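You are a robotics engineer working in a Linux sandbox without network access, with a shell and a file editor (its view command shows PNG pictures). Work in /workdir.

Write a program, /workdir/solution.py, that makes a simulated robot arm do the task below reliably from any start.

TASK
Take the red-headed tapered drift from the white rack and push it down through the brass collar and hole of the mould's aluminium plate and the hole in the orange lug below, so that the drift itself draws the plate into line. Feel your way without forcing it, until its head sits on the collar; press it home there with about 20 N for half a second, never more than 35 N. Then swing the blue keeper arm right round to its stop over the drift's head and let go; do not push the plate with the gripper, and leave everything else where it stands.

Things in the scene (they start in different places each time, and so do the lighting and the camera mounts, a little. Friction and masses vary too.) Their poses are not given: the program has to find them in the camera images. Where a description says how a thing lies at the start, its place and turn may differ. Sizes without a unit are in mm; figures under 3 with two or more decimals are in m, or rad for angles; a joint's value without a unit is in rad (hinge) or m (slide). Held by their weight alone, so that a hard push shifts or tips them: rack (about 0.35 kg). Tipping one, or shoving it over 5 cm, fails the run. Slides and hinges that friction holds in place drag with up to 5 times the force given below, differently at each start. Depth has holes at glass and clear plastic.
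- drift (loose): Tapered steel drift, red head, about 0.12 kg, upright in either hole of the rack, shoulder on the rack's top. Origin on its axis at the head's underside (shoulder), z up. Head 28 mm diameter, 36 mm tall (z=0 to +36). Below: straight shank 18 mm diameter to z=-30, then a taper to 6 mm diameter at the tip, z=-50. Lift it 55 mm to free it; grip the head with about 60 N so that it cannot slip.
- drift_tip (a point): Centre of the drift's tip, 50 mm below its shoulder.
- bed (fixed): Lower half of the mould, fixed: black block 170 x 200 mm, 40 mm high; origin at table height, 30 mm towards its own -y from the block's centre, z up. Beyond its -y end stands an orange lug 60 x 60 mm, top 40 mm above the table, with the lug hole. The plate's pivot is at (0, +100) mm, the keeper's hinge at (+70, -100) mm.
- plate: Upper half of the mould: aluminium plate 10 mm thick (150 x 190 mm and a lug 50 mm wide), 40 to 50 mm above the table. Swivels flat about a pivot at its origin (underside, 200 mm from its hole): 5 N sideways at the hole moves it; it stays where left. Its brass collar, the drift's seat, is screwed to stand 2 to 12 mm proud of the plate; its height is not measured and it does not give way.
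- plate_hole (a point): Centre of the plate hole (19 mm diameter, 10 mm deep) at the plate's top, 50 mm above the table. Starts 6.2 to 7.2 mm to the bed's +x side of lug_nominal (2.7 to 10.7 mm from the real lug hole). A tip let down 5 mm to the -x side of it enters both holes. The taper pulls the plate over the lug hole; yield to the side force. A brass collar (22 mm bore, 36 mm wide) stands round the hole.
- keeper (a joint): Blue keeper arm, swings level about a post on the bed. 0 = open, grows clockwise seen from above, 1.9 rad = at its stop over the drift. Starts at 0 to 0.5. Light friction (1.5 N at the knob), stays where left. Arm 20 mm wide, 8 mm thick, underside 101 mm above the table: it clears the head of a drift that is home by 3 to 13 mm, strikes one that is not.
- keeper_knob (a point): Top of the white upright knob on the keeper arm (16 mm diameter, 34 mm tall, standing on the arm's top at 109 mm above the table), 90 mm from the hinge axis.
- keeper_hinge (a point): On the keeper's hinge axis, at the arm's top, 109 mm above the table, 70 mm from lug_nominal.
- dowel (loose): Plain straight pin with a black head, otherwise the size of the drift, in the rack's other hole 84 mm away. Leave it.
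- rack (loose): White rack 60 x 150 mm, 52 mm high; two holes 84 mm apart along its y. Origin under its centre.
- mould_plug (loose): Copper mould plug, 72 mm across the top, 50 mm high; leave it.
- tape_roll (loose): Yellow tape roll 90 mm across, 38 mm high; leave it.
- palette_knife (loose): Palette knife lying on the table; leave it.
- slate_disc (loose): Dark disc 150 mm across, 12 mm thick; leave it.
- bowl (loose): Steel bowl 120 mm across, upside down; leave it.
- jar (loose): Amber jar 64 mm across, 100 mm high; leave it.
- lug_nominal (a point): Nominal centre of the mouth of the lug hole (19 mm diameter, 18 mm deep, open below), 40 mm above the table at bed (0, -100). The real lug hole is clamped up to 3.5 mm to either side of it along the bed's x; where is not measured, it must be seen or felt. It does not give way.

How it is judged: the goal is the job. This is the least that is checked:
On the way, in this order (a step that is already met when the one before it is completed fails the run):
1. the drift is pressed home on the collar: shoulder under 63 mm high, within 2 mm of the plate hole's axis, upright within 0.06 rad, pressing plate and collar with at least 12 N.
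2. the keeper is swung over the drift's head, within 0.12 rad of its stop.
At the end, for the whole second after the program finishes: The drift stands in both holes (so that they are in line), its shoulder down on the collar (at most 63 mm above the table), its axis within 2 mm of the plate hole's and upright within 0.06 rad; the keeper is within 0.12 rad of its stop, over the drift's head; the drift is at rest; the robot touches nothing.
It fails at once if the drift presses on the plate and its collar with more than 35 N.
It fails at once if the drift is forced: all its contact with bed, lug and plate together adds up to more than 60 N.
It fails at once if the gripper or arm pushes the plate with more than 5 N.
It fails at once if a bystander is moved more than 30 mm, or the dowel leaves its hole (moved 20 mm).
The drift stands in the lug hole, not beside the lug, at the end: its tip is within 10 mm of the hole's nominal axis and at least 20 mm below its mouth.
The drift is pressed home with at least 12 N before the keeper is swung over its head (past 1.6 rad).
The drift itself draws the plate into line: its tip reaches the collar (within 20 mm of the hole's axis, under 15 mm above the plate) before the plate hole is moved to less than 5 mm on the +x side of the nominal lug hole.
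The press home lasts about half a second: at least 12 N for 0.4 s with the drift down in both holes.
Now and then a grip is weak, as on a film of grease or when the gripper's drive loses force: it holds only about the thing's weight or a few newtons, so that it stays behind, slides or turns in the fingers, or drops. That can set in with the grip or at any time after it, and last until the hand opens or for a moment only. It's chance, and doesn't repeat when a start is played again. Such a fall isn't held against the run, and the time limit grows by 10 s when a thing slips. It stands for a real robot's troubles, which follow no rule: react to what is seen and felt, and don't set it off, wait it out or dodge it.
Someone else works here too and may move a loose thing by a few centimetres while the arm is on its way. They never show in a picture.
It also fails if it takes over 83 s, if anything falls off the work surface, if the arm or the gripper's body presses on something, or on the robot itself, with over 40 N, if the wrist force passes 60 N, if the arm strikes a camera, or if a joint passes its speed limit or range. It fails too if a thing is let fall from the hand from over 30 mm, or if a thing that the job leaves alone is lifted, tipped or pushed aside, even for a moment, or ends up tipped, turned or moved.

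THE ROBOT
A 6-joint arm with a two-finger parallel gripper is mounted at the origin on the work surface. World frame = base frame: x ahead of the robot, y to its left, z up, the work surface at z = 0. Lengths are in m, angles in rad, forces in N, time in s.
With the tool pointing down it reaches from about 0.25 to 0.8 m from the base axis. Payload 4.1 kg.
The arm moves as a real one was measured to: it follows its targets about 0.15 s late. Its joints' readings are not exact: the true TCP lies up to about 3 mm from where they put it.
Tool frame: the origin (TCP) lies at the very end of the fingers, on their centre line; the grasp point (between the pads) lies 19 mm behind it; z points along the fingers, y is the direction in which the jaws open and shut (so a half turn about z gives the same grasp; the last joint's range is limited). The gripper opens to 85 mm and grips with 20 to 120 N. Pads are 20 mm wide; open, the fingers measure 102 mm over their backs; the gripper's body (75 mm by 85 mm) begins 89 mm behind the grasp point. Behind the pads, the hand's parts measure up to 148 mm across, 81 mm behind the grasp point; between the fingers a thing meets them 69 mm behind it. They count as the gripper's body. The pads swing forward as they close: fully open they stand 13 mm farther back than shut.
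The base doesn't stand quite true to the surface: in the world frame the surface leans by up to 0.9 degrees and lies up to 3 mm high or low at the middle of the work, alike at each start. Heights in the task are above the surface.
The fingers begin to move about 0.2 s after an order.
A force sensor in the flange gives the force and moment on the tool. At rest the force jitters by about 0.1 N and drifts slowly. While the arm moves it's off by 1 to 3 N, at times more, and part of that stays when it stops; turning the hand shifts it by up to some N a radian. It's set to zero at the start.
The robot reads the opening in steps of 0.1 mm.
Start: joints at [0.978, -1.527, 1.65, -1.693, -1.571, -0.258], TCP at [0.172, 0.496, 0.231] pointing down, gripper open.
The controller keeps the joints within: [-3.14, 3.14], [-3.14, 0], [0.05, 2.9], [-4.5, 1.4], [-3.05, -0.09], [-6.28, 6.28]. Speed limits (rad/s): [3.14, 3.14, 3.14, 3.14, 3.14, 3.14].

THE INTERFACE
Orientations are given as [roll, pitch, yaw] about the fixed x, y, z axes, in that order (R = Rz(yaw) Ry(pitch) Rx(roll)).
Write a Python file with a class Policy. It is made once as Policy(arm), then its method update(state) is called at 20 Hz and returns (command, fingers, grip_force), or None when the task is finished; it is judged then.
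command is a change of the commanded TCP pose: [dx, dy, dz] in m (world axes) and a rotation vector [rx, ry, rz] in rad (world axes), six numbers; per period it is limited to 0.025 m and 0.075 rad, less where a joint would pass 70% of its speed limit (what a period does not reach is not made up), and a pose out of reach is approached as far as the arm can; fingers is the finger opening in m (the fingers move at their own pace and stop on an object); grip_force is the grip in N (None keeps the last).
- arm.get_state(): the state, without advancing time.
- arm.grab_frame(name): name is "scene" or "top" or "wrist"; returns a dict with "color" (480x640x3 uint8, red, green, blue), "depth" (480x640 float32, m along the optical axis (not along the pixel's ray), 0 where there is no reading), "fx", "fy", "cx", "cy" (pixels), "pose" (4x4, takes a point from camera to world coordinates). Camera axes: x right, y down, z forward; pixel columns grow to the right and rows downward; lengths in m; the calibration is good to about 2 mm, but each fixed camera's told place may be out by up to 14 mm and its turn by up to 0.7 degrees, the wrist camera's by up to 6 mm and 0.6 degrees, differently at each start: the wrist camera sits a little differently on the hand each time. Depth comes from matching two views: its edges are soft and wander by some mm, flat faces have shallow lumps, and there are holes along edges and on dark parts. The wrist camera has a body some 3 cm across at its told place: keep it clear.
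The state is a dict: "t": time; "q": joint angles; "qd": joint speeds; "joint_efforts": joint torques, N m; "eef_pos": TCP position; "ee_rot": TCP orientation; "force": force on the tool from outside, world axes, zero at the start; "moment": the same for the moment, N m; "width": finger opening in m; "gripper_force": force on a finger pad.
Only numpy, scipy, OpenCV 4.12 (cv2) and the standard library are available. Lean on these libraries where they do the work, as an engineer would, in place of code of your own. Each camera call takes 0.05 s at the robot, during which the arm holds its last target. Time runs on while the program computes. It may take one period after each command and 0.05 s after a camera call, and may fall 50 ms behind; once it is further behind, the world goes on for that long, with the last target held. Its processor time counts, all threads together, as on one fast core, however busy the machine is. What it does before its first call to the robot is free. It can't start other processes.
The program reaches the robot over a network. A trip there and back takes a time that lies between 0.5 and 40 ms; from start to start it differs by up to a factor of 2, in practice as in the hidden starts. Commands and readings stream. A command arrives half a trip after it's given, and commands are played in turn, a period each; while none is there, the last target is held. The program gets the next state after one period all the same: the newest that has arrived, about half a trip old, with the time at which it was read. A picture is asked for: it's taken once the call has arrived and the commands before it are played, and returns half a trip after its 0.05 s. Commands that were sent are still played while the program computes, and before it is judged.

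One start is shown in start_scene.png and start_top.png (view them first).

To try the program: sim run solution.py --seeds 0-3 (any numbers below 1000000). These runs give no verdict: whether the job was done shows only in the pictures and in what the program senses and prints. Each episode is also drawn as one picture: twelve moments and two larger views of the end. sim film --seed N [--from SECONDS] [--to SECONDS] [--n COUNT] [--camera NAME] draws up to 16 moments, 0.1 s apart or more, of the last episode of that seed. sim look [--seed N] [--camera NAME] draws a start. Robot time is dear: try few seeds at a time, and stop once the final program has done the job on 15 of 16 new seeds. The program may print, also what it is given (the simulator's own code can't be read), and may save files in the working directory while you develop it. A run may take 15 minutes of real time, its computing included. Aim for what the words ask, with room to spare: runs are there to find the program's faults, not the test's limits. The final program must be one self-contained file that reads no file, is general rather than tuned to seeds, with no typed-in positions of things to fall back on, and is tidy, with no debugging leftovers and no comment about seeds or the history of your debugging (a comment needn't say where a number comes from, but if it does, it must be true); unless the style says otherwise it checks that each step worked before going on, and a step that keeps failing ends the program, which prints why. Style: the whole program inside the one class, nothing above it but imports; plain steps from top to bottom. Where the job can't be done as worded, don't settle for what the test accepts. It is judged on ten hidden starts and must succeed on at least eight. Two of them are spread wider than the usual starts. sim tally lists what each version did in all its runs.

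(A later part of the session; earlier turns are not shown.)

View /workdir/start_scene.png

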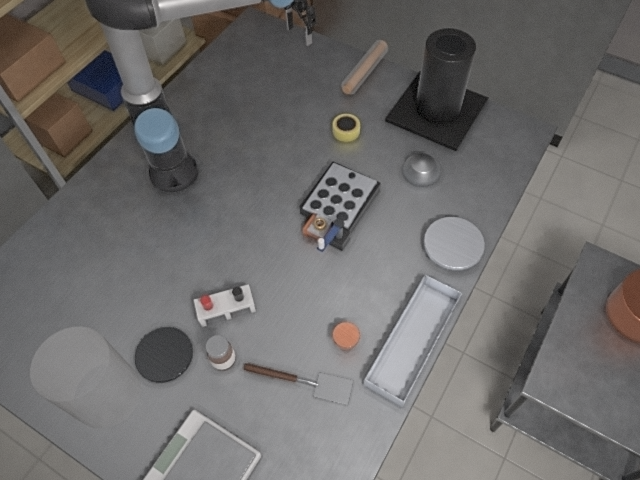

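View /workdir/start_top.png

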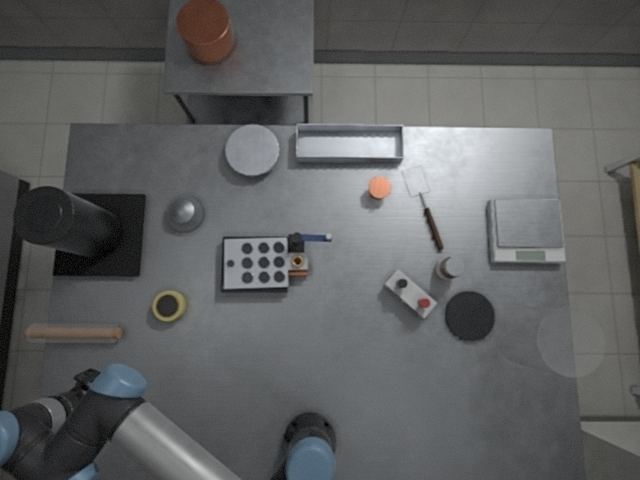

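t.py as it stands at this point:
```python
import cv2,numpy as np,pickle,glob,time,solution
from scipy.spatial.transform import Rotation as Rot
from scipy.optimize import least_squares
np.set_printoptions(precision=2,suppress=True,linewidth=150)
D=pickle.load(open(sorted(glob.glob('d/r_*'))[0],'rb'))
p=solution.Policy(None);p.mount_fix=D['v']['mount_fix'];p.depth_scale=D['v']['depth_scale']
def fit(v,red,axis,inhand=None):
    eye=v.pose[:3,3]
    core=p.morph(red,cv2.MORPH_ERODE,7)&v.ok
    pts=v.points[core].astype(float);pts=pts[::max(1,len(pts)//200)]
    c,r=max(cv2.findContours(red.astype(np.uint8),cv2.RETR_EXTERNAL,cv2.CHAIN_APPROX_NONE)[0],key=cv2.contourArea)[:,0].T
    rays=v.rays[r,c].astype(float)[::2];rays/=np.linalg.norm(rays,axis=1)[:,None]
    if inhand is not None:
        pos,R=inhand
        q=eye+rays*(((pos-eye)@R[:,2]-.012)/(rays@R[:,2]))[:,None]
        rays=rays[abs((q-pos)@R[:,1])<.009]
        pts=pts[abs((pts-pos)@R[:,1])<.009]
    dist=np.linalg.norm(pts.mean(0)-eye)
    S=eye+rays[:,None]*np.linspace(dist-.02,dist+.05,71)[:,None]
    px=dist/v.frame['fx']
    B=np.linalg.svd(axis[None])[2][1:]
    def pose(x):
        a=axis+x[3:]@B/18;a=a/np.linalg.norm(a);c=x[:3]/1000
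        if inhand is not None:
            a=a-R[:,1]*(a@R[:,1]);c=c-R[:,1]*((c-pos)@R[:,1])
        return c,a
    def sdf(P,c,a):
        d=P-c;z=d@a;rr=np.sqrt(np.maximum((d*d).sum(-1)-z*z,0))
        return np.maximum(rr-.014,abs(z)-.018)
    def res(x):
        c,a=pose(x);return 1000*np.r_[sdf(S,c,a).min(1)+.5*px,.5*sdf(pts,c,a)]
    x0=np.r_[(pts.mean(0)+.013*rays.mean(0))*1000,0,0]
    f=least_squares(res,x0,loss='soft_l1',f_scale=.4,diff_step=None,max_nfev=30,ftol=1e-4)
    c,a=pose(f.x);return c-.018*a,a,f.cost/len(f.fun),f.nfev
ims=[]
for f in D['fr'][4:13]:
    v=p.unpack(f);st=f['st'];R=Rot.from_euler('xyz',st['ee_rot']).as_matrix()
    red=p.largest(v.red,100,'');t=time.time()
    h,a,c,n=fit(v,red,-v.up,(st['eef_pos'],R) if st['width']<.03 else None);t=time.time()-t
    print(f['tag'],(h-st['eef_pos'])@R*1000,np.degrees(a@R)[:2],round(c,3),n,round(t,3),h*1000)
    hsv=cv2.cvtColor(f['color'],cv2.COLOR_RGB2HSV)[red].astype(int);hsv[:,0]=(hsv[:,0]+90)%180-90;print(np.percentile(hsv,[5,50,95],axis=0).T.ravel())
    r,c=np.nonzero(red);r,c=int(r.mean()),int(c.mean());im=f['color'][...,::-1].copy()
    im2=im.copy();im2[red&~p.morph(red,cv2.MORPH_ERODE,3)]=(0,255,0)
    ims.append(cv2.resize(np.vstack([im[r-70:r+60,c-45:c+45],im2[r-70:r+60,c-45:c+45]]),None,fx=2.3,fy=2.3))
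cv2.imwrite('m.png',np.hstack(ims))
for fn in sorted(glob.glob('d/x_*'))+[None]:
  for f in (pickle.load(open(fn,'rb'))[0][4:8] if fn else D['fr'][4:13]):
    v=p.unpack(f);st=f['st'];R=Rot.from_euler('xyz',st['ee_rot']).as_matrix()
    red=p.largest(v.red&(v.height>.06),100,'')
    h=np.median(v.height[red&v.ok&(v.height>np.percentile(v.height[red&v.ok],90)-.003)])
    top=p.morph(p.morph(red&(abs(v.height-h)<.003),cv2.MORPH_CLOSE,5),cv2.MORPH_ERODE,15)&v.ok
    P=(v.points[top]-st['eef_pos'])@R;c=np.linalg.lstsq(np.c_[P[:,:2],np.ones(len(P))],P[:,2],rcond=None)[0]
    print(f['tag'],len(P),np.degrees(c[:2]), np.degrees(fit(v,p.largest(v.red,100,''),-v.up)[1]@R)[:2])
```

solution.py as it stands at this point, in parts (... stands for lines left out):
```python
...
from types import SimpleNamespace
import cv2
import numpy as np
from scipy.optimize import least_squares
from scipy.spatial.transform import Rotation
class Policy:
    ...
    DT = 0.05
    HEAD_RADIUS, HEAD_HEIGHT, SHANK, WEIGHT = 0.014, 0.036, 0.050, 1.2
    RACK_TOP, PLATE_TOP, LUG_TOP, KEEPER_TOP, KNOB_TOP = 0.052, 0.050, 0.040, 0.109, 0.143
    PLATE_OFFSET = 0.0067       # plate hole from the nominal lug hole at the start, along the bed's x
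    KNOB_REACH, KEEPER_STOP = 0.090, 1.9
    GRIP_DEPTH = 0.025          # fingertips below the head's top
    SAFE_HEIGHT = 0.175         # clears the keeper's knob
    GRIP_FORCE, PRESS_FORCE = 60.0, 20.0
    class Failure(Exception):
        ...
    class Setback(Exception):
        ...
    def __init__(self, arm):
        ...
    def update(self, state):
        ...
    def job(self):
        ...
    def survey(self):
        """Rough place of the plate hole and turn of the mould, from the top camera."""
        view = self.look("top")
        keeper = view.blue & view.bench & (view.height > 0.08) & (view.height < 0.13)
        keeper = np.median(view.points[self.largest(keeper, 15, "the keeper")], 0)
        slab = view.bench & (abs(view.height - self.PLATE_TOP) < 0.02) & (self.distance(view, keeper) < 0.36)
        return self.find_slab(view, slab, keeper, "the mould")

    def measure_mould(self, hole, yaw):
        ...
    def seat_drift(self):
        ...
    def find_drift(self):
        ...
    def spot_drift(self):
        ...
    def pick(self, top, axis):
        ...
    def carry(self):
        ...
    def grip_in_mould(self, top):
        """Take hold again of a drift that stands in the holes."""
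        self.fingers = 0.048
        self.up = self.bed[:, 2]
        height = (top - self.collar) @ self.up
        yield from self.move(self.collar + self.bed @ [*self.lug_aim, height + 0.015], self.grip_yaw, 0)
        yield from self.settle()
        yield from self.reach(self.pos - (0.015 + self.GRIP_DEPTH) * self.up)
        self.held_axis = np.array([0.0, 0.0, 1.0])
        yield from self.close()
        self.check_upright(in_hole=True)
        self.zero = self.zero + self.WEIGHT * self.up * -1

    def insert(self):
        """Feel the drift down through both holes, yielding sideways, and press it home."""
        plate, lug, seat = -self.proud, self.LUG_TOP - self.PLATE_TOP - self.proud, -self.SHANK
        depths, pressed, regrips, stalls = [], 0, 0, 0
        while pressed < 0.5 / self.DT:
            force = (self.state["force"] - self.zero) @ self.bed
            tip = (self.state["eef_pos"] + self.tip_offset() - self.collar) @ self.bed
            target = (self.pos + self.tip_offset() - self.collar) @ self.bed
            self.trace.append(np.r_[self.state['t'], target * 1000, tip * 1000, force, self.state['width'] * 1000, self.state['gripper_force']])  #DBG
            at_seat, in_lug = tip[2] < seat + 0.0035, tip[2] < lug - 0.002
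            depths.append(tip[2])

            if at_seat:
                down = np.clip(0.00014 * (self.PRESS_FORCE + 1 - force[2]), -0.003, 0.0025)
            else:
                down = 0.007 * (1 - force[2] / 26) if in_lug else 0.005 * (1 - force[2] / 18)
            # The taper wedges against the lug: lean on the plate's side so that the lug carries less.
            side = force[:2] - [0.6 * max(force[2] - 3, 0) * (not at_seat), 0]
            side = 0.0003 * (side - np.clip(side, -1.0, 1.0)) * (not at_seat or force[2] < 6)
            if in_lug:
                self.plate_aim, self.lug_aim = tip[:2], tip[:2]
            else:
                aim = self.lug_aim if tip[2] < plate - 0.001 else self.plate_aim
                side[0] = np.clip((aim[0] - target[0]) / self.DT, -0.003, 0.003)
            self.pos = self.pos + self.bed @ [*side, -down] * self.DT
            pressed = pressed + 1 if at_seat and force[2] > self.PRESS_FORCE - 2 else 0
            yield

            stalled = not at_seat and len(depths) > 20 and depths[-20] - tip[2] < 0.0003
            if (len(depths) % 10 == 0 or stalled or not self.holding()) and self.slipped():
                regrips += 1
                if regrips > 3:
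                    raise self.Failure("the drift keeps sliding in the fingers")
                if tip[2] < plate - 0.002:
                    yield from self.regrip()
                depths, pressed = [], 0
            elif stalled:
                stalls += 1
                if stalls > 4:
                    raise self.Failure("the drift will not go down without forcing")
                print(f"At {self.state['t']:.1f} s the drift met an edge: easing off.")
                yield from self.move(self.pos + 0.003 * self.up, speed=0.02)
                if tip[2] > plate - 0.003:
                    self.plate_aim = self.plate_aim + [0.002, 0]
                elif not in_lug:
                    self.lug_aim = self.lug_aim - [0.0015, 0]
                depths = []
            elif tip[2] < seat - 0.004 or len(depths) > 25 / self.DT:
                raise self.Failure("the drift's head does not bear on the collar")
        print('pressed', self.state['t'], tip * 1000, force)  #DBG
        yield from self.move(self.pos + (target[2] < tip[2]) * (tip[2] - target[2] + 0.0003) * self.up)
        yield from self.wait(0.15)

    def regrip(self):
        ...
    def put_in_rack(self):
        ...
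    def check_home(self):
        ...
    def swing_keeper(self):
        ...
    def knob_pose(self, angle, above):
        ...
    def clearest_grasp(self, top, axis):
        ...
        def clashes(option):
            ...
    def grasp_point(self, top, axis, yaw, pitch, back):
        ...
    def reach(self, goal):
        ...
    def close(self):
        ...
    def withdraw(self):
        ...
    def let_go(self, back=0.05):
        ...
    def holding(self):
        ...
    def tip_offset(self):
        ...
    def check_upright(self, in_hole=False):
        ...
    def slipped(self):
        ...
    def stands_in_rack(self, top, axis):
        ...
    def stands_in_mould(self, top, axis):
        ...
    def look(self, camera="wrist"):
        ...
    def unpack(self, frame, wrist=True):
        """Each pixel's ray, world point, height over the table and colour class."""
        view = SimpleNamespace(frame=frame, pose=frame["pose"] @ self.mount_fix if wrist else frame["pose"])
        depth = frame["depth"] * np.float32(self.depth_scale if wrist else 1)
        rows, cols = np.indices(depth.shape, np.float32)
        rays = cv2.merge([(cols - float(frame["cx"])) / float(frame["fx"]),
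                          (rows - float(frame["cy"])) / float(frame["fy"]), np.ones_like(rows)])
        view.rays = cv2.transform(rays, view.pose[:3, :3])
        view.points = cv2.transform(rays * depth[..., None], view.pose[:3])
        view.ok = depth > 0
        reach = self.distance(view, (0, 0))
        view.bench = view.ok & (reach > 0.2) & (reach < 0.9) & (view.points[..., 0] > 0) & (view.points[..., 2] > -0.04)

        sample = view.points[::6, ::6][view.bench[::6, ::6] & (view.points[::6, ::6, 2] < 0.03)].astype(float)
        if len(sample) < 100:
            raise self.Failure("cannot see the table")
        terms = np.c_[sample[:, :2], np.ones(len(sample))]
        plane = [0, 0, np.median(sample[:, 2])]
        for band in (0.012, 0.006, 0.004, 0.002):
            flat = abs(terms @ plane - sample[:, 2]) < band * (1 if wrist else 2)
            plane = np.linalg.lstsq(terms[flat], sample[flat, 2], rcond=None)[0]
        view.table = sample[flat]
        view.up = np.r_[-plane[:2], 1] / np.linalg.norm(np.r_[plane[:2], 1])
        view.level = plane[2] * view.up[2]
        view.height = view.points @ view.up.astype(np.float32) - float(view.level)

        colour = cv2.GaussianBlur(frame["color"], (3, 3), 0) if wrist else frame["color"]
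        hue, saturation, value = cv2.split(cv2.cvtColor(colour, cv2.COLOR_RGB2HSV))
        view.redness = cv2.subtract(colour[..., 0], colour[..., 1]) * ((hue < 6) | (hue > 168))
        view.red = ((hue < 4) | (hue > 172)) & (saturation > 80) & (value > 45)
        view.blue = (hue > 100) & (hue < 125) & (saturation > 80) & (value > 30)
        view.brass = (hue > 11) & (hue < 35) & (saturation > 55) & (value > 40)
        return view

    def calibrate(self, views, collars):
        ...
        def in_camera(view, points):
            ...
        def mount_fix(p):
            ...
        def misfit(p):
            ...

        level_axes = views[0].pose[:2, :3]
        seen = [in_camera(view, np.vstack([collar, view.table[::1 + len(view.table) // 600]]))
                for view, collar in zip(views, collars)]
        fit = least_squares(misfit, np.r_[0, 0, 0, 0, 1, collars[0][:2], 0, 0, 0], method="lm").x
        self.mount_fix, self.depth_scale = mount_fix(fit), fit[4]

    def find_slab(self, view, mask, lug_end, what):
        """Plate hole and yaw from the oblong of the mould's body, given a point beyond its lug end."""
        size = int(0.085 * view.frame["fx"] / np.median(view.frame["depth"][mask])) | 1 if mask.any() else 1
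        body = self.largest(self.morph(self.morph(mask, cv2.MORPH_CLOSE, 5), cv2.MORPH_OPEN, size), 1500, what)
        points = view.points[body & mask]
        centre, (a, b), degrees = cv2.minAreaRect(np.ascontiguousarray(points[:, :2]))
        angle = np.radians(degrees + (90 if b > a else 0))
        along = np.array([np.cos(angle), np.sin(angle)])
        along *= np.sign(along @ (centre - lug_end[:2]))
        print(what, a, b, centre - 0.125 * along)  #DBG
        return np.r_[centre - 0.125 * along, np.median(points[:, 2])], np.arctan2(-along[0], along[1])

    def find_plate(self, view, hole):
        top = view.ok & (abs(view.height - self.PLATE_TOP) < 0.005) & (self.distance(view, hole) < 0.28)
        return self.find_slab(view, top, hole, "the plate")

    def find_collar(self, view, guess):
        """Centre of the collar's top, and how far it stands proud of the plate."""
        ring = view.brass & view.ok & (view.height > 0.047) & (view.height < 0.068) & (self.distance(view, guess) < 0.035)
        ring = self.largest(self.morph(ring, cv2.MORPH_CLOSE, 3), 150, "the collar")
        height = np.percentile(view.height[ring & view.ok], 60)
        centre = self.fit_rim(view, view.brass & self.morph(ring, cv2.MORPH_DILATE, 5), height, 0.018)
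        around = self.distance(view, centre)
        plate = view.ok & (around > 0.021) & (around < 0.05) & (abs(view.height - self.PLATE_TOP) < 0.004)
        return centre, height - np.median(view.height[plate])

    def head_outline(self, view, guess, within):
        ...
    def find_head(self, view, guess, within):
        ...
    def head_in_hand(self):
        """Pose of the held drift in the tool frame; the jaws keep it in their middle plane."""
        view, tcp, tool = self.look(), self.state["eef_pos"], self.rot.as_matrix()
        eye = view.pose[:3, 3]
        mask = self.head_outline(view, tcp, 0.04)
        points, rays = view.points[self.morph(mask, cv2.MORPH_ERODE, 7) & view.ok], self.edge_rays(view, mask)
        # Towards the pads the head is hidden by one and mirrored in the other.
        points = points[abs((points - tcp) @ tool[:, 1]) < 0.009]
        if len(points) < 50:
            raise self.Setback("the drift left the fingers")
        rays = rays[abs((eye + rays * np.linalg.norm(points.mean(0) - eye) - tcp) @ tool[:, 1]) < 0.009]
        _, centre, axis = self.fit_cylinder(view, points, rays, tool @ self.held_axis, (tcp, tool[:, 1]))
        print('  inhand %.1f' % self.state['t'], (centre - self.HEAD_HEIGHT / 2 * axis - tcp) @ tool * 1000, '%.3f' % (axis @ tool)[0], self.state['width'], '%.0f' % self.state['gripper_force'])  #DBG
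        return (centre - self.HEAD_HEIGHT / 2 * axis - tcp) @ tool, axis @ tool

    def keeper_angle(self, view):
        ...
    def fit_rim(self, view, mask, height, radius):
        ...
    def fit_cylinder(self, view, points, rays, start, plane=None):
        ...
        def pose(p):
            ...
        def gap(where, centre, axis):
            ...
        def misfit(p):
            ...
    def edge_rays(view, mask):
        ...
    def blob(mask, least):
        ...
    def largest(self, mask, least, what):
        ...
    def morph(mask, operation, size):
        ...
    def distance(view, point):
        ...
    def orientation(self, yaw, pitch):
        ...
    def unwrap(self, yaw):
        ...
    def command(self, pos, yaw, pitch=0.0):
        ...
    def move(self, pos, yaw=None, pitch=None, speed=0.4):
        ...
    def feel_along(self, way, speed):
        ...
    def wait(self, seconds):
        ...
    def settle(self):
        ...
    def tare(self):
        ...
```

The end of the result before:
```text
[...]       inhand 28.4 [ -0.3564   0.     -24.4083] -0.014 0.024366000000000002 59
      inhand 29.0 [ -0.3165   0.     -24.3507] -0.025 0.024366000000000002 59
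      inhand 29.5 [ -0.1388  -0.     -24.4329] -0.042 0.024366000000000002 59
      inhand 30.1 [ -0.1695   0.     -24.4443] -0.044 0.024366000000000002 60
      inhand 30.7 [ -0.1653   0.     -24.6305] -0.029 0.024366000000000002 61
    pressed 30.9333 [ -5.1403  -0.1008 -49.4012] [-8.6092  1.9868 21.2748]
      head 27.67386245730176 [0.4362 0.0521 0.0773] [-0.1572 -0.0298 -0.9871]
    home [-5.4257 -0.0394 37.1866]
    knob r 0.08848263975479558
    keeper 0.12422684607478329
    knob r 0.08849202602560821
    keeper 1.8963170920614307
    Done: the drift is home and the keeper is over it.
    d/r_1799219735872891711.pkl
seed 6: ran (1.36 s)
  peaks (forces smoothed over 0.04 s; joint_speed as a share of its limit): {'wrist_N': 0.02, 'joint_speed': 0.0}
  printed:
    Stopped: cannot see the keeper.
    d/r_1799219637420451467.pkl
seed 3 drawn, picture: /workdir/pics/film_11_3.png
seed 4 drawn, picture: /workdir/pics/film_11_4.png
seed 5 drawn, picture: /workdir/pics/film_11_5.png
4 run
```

```bash
cd /workdir; rm d/r_17992197*; python3 - <<'E'
s=open('wrap.txt').read()
s=s.replace("f=arm.grab_frame(n); outer.fr.append(dict(f,tag='%s %.1f'%(n,outer.state['t']),st=outer.state)); return f",
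"""f=arm.grab_frame(n)
                if sys._getframe(3).f_code.co_name!='check_upright' or sys._getframe(4).f_code.co_name!='slipped': outer.fr.append(dict(f,tag='%s %.1f'%(n,outer.state['t']),st=outer.state))
                return f""").replace("import pickle, time","import pickle, time, sys")
s=s.replace("            pickle.dump(dict(fr=self.fr,","            for k in range(0,len(self.fr),10): pickle.dump(self.fr[k:k+10],open(n.replace('r_','f_')+'%03d'%k,'wb'))\n            pickle.dump(dict(")
open('wrap.txt','w').write(s)
E
cat > t.py <<'E'
import cv2,numpy as np,pickle,glob,time,solution
D=pickle.load(open('d/r_1799219637420451467.pkl','rb'))
p=solution.Policy(None);f=D['fr'][0];v=p.unpack(f,False)
hsv=cv2.cvtColor(f['color'],cv2.COLOR_RGB2HSV)
m=v.bench&(v.height>.08)&(v.height<.13)&(hsv[...,0]>95)&(hsv[...,0]<130)&(v.points[...,0]>.35)&(abs(v.points[...,1])<.25)
print(m.sum(),np.percentile(hsv[m],[10,50,90],axis=0),v.blue.sum())
h=cv2.applyColorMap(np.clip((v.height+.02)/.17*255,0,255).astype(np.uint8),cv2.COLORMAP_TURBO);h[~v.ok]=0
a=np.hstack([cv2.resize(a[150:360,180:470],None,fx=2.5,fy=2.5,interpolation=0) for a in (f['color'][...,::-1],h)])
D=pickle.load(open(sorted(glob.glob('d/r_*'))[0],'rb'));out=[]
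for cal in (0,1):
    if cal:p.mount_fix=D['v']['mount_fix'];p.depth_scale=D['v']['depth_scale']
    v=p.unpack(D['fr'][1]);print(p.find_plate(v,D['v']['collar']))
    top=v.ok & (abs(v.height - .05) < 0.005);b=p.morph(p.morph(top,cv2.MORPH_CLOSE,5),cv2.MORPH_OPEN,81)
    out.append(np.uint8(np.dstack([top*255,b*255,b*0])))
cv2.imwrite('m.png',np.vstack([a,cv2.resize(np.hstack(out),(a.shape[1],540))]))
E
python3 t.py
```

View /workdir/m.png

```text
214 [[111.   12.   69. ]
 [113.   57.5 103. ]
 [120.   77.  122.7]] 373
the plate 0.19156824052333832 0.15328988432884216 [ 0.45730659 -0.06343028]
(array([ 0.45730659, -0.06343028,  0.04737159]), np.float64(-0.17163087855957354))
the plate 0.19017823040485382 0.15260060131549835 [ 0.4603893  -0.06217347]
(array([ 0.4603893 , -0.06217347,  0.04879043]), np.float64(-0.17299321861520373))
```

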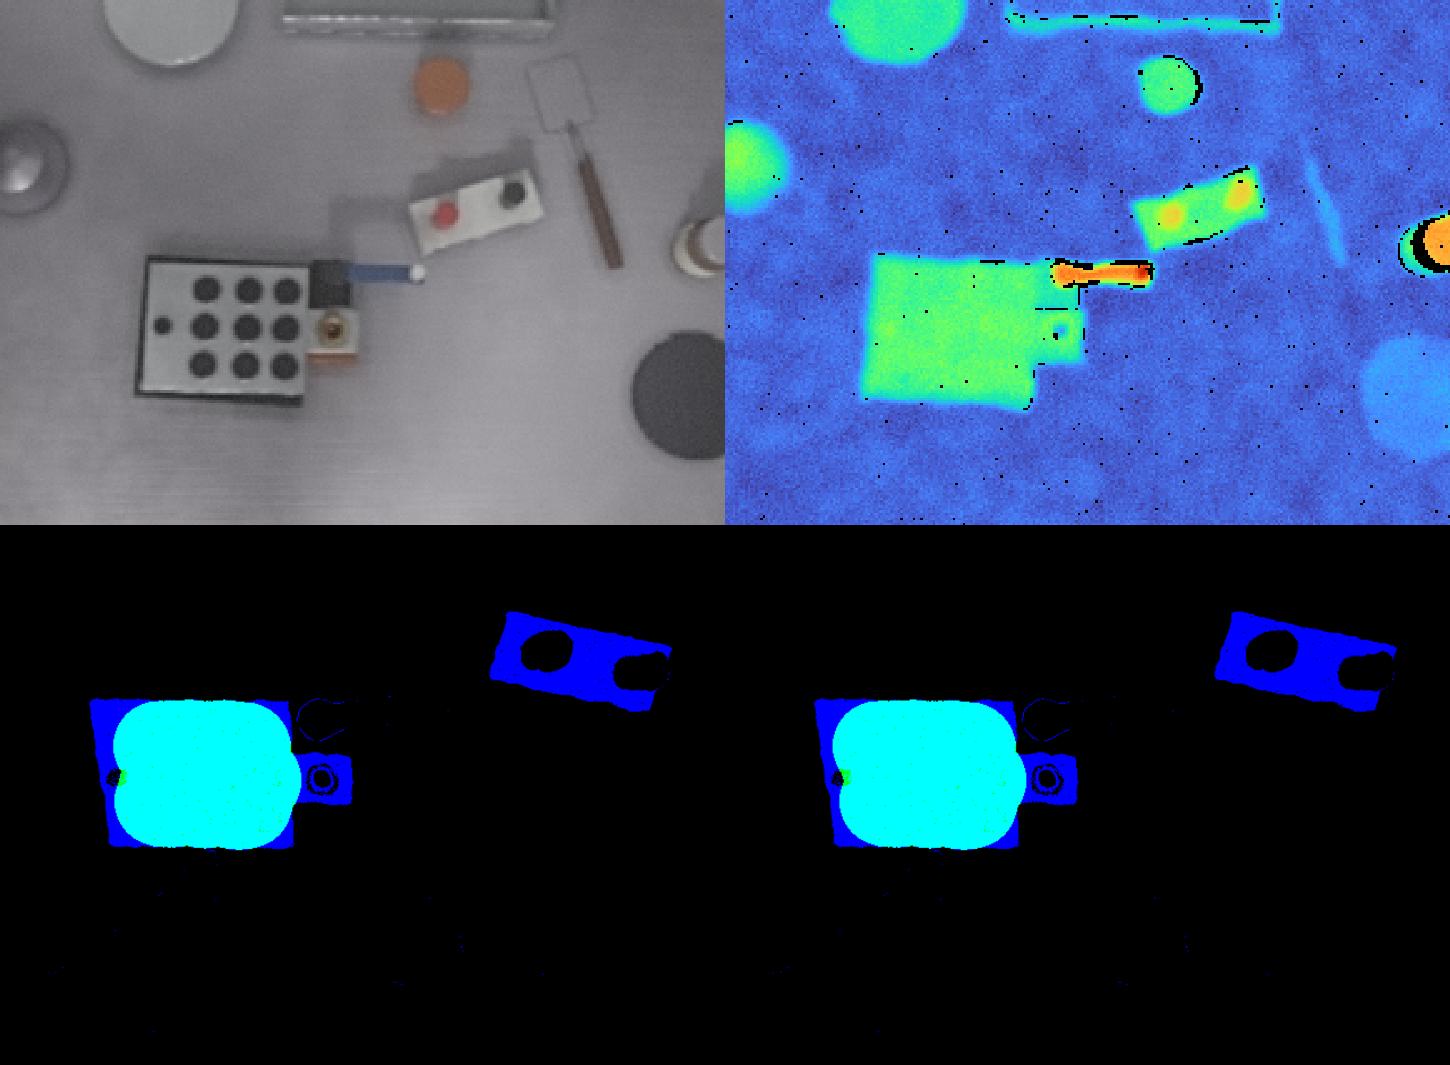

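```bash
cd /workdir; python3 - <<'E'
s=open('solution.py').read()
def rep(a,b):
    global s
    assert s.count(a)==1,a
    s=s.replace(a,b)
rep('''        hue, saturation, value = cv2.split''','''        grey = np.median(colour[::6, ::6][(view.bench & (abs(view.height) < 0.004))[::6, ::6]], 0)
        colour = cv2.transform(colour, np.diag(grey.min() / grey))      # the steel table sets the white balance
        hue, saturation, value = cv2.split''')
rep('''(saturation > 80) & (value > 45)''','''(saturation > 60) & (value > 40)''')
rep('''(hue > 100) & (hue < 125) & (saturation > 80) & (value > 30)''','''(hue > 98) & (hue < 125) & (saturation > 35) & (value > 30)''')
rep('''(hue < 35) & (saturation > 55) & (value > 40)''','''(hue < 35) & (saturation > 35) & (value > 40)
        view.yellowness = cv2.subtract(colour[..., 0], colour[..., 2]) * ((hue > 11) & (hue < 40))''')
rep('''return self.find_slab(view, slab, keeper, "the mould")''','''return self.find_slab(view, slab, 0.085, keeper, "the mould")''')
rep('''return self.find_slab(view, top, hole, "the plate")''','''return self.find_slab(view, top, 0.008, hole, "the plate")''')
rep('''    def find_slab(self, view, mask, lug_end, what):
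        """Plate hole and yaw from the oblong of the mould's body, given a point beyond its lug end."""
        size = int(0.085 * view''','''    def find_slab(self, view, mask, narrowest, lug_end, what):
        """Plate hole and yaw from the oblong round the mould, given a point near its lug end."""
        size = int(narrowest * view''')
s=s.replace("centre - 0.125 * along","centre - 0.095 * along")
rep('''        centre = self.fit_rim(view, view.brass & self.morph(ring, cv2.MORPH_DILATE, 5), height, 0.018)''',
'''        outline = (view.yellowness > 0.5 * np.median(view.yellowness[ring])) & self.morph(ring, cv2.MORPH_DILATE, 7)
        centre = self.fit_rim(view, self.morph(outline, cv2.MORPH_CLOSE, 5), height, 0.018)''')
rep("            side = 0.0003 * (side - np.clip(side, -1.0, 1.0)) * (not at_seat or force[2] < 6)","            side = 0.0003 * (side - np.clip(side, -1.0, 1.0))")
rep("self.zero + self.WEIGHT * self.up * -1","self.zero - self.WEIGHT * self.up")
rep("        print('  inhand","        if abs(((centre - self.HEAD_HEIGHT / 2 * axis - tcp) @ tool)[2] + .0245) > .0015 or self.state['gripper_force'] < 50 or abs((axis @ tool)[0]) > .06: print('  inhand")
open('solution.py','w').write(s)
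E
cat > t.py <<'E'
import cv2,numpy as np,pickle,glob,time,solution
np.set_printoptions(precision=4,suppress=True)
p=solution.Policy(None)
fs=[pickle.load(open(f,'rb'))['top'] for f in glob.glob('d/start*')]+[pickle.load(open(f,'rb'))['fr'][0] for f in glob.glob('d/r_*')]
for f in fs:
    p.look=lambda c:p.unpack(f,False); print(p.survey()); v=p.look(0); m=v.red&v.bench&(v.height<.14)
    print('  red',sorted(cv2.connectedComponentsWithStats(m.astype(np.uint8))[2][1:,4])[::-1][:4])
for fn in glob.glob('d/x_*'):
    fr=pickle.load(open(fn,'rb'))[0];h,y=p.find_plate(p.unpack(fr[0]),fr[0]['st']['eef_pos']);print(y)
    for f in fr[:4]: print(p.find_collar(p.unpack(f),h))
E
python3 t.py; cat solution.py wrap.txt > dev.py; sim run dev.py --seeds 6-9
```

```text
the mould 0.2567484676837921 0.16603946685791016 [ 0.4712 -0.0445]
(array([ 0.4712, -0.0445,  0.0587]), np.float64(-0.17714255675160168))
  red [np.int32(89)]
the mould 0.17064274847507477 0.2531941831111908 [0.5729 0.0582]
(array([0.5729, 0.0582, 0.0455]), np.float64(0.2878652101263545))
  red [np.int32(84)]
the mould 0.2570876181125641 0.1680244505405426 [0.5317 0.1387]
(array([0.5317, 0.1387, 0.0505]), np.float64(-0.20904003607580762))
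  red [np.int32(85)]
the mould 0.16859136521816254 0.2568364441394806 [0.6062 0.1257]
(array([0.6062, 0.1257, 0.0471]), np.float64(0.06872001319251202))
  red [np.int32(55)]
the mould 0.25061318278312683 0.16720931231975555 [ 0.4541 -0.0167]
(array([ 0.4541, -0.0167,  0.054 ]), np.float64(-0.017706026507391896))
  red [np.int32(77)]
the mould 0.25528484582901 0.1685301810503006 [ 0.4739 -0.0463]
(array([ 0.4739, -0.0463,  0.0588]), np.float64(-0.15761612648108608))
  red [np.int32(88)]
the plate 0.24899102747440338 0.15303486585617065 [0.5224 0.1368]
-0.19661931906778704
(array([0.5229, 0.1349, 0.0577]), np.float32(0.00410356))
(array([0.5235, 0.1346, 0.0572]), np.float32(0.0041133687))
(array([0.5255, 0.1337, 0.0573]), np.float32(0.004151717))
(array([0.5262, 0.1353, 0.0572]), np.float32(0.004108805))
the plate 0.15462924540042877 0.25277695059776306 [0.5848 0.0446]
0.3280312054240112
(array([0.5839, 0.0428, 0.054 ]), np.float32(0.0030978061))
(array([0.5846, 0.043 , 0.0543]), np.float32(0.003374394))
(array([0.5835, 0.0369, 0.0541]), np.float32(0.00322783))
(array([0.5892, 0.0353, 0.054 ]), np.float32(0.0030987412))
seed 6: ran (42.42 s, 0.12 s of it while the program computed)
  peaks (forces smoothed over 0.04 s; joint_speed as a share of its limit): {'wrist_N': 17.78, 'joint_speed': 0.4}
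  printed:
    the mould 0.25061318278312683 0.16720931231975555 [ 0.4541 -0.0167]
    the plate 0.2519929111003876 0.1546907126903534 [ 0.4568 -0.0175]
    collar [ 0.4582 -0.018   0.0635] 0.00912848 [0.0003 0.0005 0.0005] [-0.0023  0.0016  0.0005] 0.9974964017831476
    the plate 0.25134944915771484 0.1543062925338745 [ 0.4571 -0.0164]
    knob r 0.08784856496272167
      head 18.621873339388173 [ 0.5935 -0.15    0.076 ] [-0.0258 -0.111  -0.9935]
      head 16.331742304819006 [ 0.5934 -0.149   0.0757] [-0.0252 -0.0641 -0.9976]
    pick [ 0.5938 -0.1477  0.0934] [-0.0028 -0.0141 -0.9999] 1.5207659527507202 0.0
      inhand 29.2 [  0.331   -0.     -24.6422] -0.067 0.023711000000000003 60
      inhand 29.8 [  0.1466   0.     -24.6914] -0.062 0.023711000000000003 61
      inhand 30.3 [  0.2576  -0.     -24.7018] -0.068 0.023711000000000003 61
    pressed 31.175 [ -5.5863   0.1219 -49.0335] [-2.4637  1.3498 19.3841]
      head 21.87980317010591 [ 0.4495 -0.0178  0.083 ] [-0.1107  0.0058 -0.9938]
    home [-6.7825 -0.714  37.1274]
    knob r 0.08778305130507706
    keeper 0.29340289145918264
    knob r 0.08797726031787248
    keeper 1.8971773404438228
    Done: the drift is home and the keeper is over it.
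    d/r_1799219915292923888.pkl
seed 7: ran (43.26 s, 0.14 s of it while the program computed)
  peaks (forces smoothed over 0.04 s; joint_speed as a share of its limit): {'wrist_N': 18.39, 'joint_speed': 0.41}
  printed:
    the mould 0.2567993700504303 0.17320065200328827 [ 0.6259 -0.0081]
    the plate 0.25253432989120483 0.1555006206035614 [ 0.6173 -0.0121]
    collar [ 0.62   -0.0138  0.058 ] 0.006880486 [0.0001 0.0004 0.0005] [0.0017 0.0018 0.0005] 0.9987393964090241
    the plate 0.2522294223308563 0.15532179176807404 [ 0.6181 -0.0129]
    knob r 0.08803144834286618
      head 15.689868457980541 [ 0.484  -0.2106  0.0733] [-0.0238 -0.0408 -0.9989]
      head 14.758967474835357 [ 0.4841 -0.2102  0.073 ] [ 0.0048 -0.0417 -0.9991]
    pick [ 0.4842 -0.2089  0.091 ] [-0.0039 -0.0136 -0.9999] 1.449656222694242 0.0
      inhand 29.1 [  0.1296  -0.     -24.5296] -0.063 0.024104000000000004 60
      inhand 30.2 [  0.296   -0.     -24.6656] -0.071 0.024104000000000004 61
      inhand 30.8 [  0.2088   0.     -24.6595] -0.066 0.024104000000000004 61
    pressed 31.2667 [ -2.9629   0.1766 -49.104 ] [-1.9908  1.1803 19.0509]
      head 17.17788955281984 [ 0.6142 -0.0141  0.0772] [-0.0457  0.0034 -0.9989]
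    home [-4.7738 -1.594  36.9147]
    knob r 0.08883383846237987
    keeper 0.11397112041315416
    knob r 0.08846884379366514
    keeper 1.8977409448332092
    Done: the drift is home and the keeper is over it.
    d/r_1799219910750299197.pkl
seed 8: ran (42.62 s)
  peaks (forces smoothed over 0.04 s; joint_speed as a share of its limit): {'wrist_N': 18.35, 'joint_speed': 0.4}
  printed:
    the mould 0.1694447547197342 0.2528896629810333 [0.5384 0.0109]
    the plate 0.155166894197464 0.2526572644710541 [0.5413 0.0165]
    collar [0.5418 0.0165 0.0579] 0.0066474886 [0.0038 0.0032 0.0011] [ 0.0035 -0.0025 -0.0007] 0.997262471893543
    the plate 0.1547372043132782 0.25199633836746216 [0.5454 0.0159]
    knob r 0.0913136436005711
      head 24.240311929911314 [ 0.5859 -0.297   0.0747] [-0.0208 -0.1605 -0.9868]
      head 45.69841063085677 [ 0.5864 -0.2963  0.0747] [-0.0257 -0.1317 -0.991 ]
    pick [ 0.5867 -0.2937  0.0921] [-0.0039 -0.0134 -0.9999] 1.7124017816944261 0.0
    pressed 31.4333 [ -6.002    0.2607 -48.6301] [-1.8806  1.1515 19.125 ]
      head 34.64668321411536 [0.5325 0.0159 0.0775] [-0.1146 -0.0232 -0.9931]
    home [-6.4893  0.4619 37.4371]
    knob r 0.08707222365078097
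    keeper 0.2569992132297563
    knob r 0.08215559544217242
    keeper 1.857026708674924
    Done: the drift is home and the keeper is over it.
    d/r_1799219915703740823.pkl
seed 9: ran (44.83 s, 0.11 s of it while the program computed)
  peaks (forces smoothed over 0.04 s; joint_speed as a share of its limit): {'wrist_N': 18.09, 'joint_speed': 0.41}
  printed:
    the mould 0.16999582946300507 0.25734269618988037 [0.5993 0.0289]
    the plate 0.15526124835014343 0.2521973252296448 [0.5965 0.0144]
    collar [0.5945 0.016  0.0548] 0.0031786598 [0.0005 0.0003 0.0004] [-0.0018  0.0004  0.0001] 0.998851956689975
    the plate 0.1550799161195755 0.251926064491272 [0.5938 0.017 ]
    knob r 0.08936489825204602
      head 16.42405762044459 [ 0.5181 -0.3204  0.0752] [-0.0281 -0.0336 -0.999 ]
      head 18.672714059605067 [ 0.518  -0.3203  0.0752] [-0.0443 -0.0287 -0.9986]
    pick [ 0.5189 -0.3196  0.0931] [-0.0042 -0.0137 -0.9999] 1.1741368090395166 0.0
    pressed 32.775 [ -4.6578  -0.0127 -49.3893] [-1.7757  1.3435 19.4435]
      head 25.307377438892946 [0.5859 0.0145 0.074 ] [-0.1101 -0.043  -0.993 ]
    home [-6.1331 -0.7162 36.805 ]
    knob r 0.08879871687737943
    keeper 0.04109845965097092
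    knob r 0.08829118733383128
    keeper 1.8901983414251704
    Done: the drift is home and the keeper is over it.
    d/r_1799219920660287981.pkl
seed 6 drawn, picture: /workdir/pics/film_15_6.png
seed 7 drawn, picture: /workdir/pics/film_15_7.png
seed 8 drawn, picture: /workdir/pics/film_15_8.png
seed 9 drawn, picture: /workdir/pics/film_15_9.png
4 run
```

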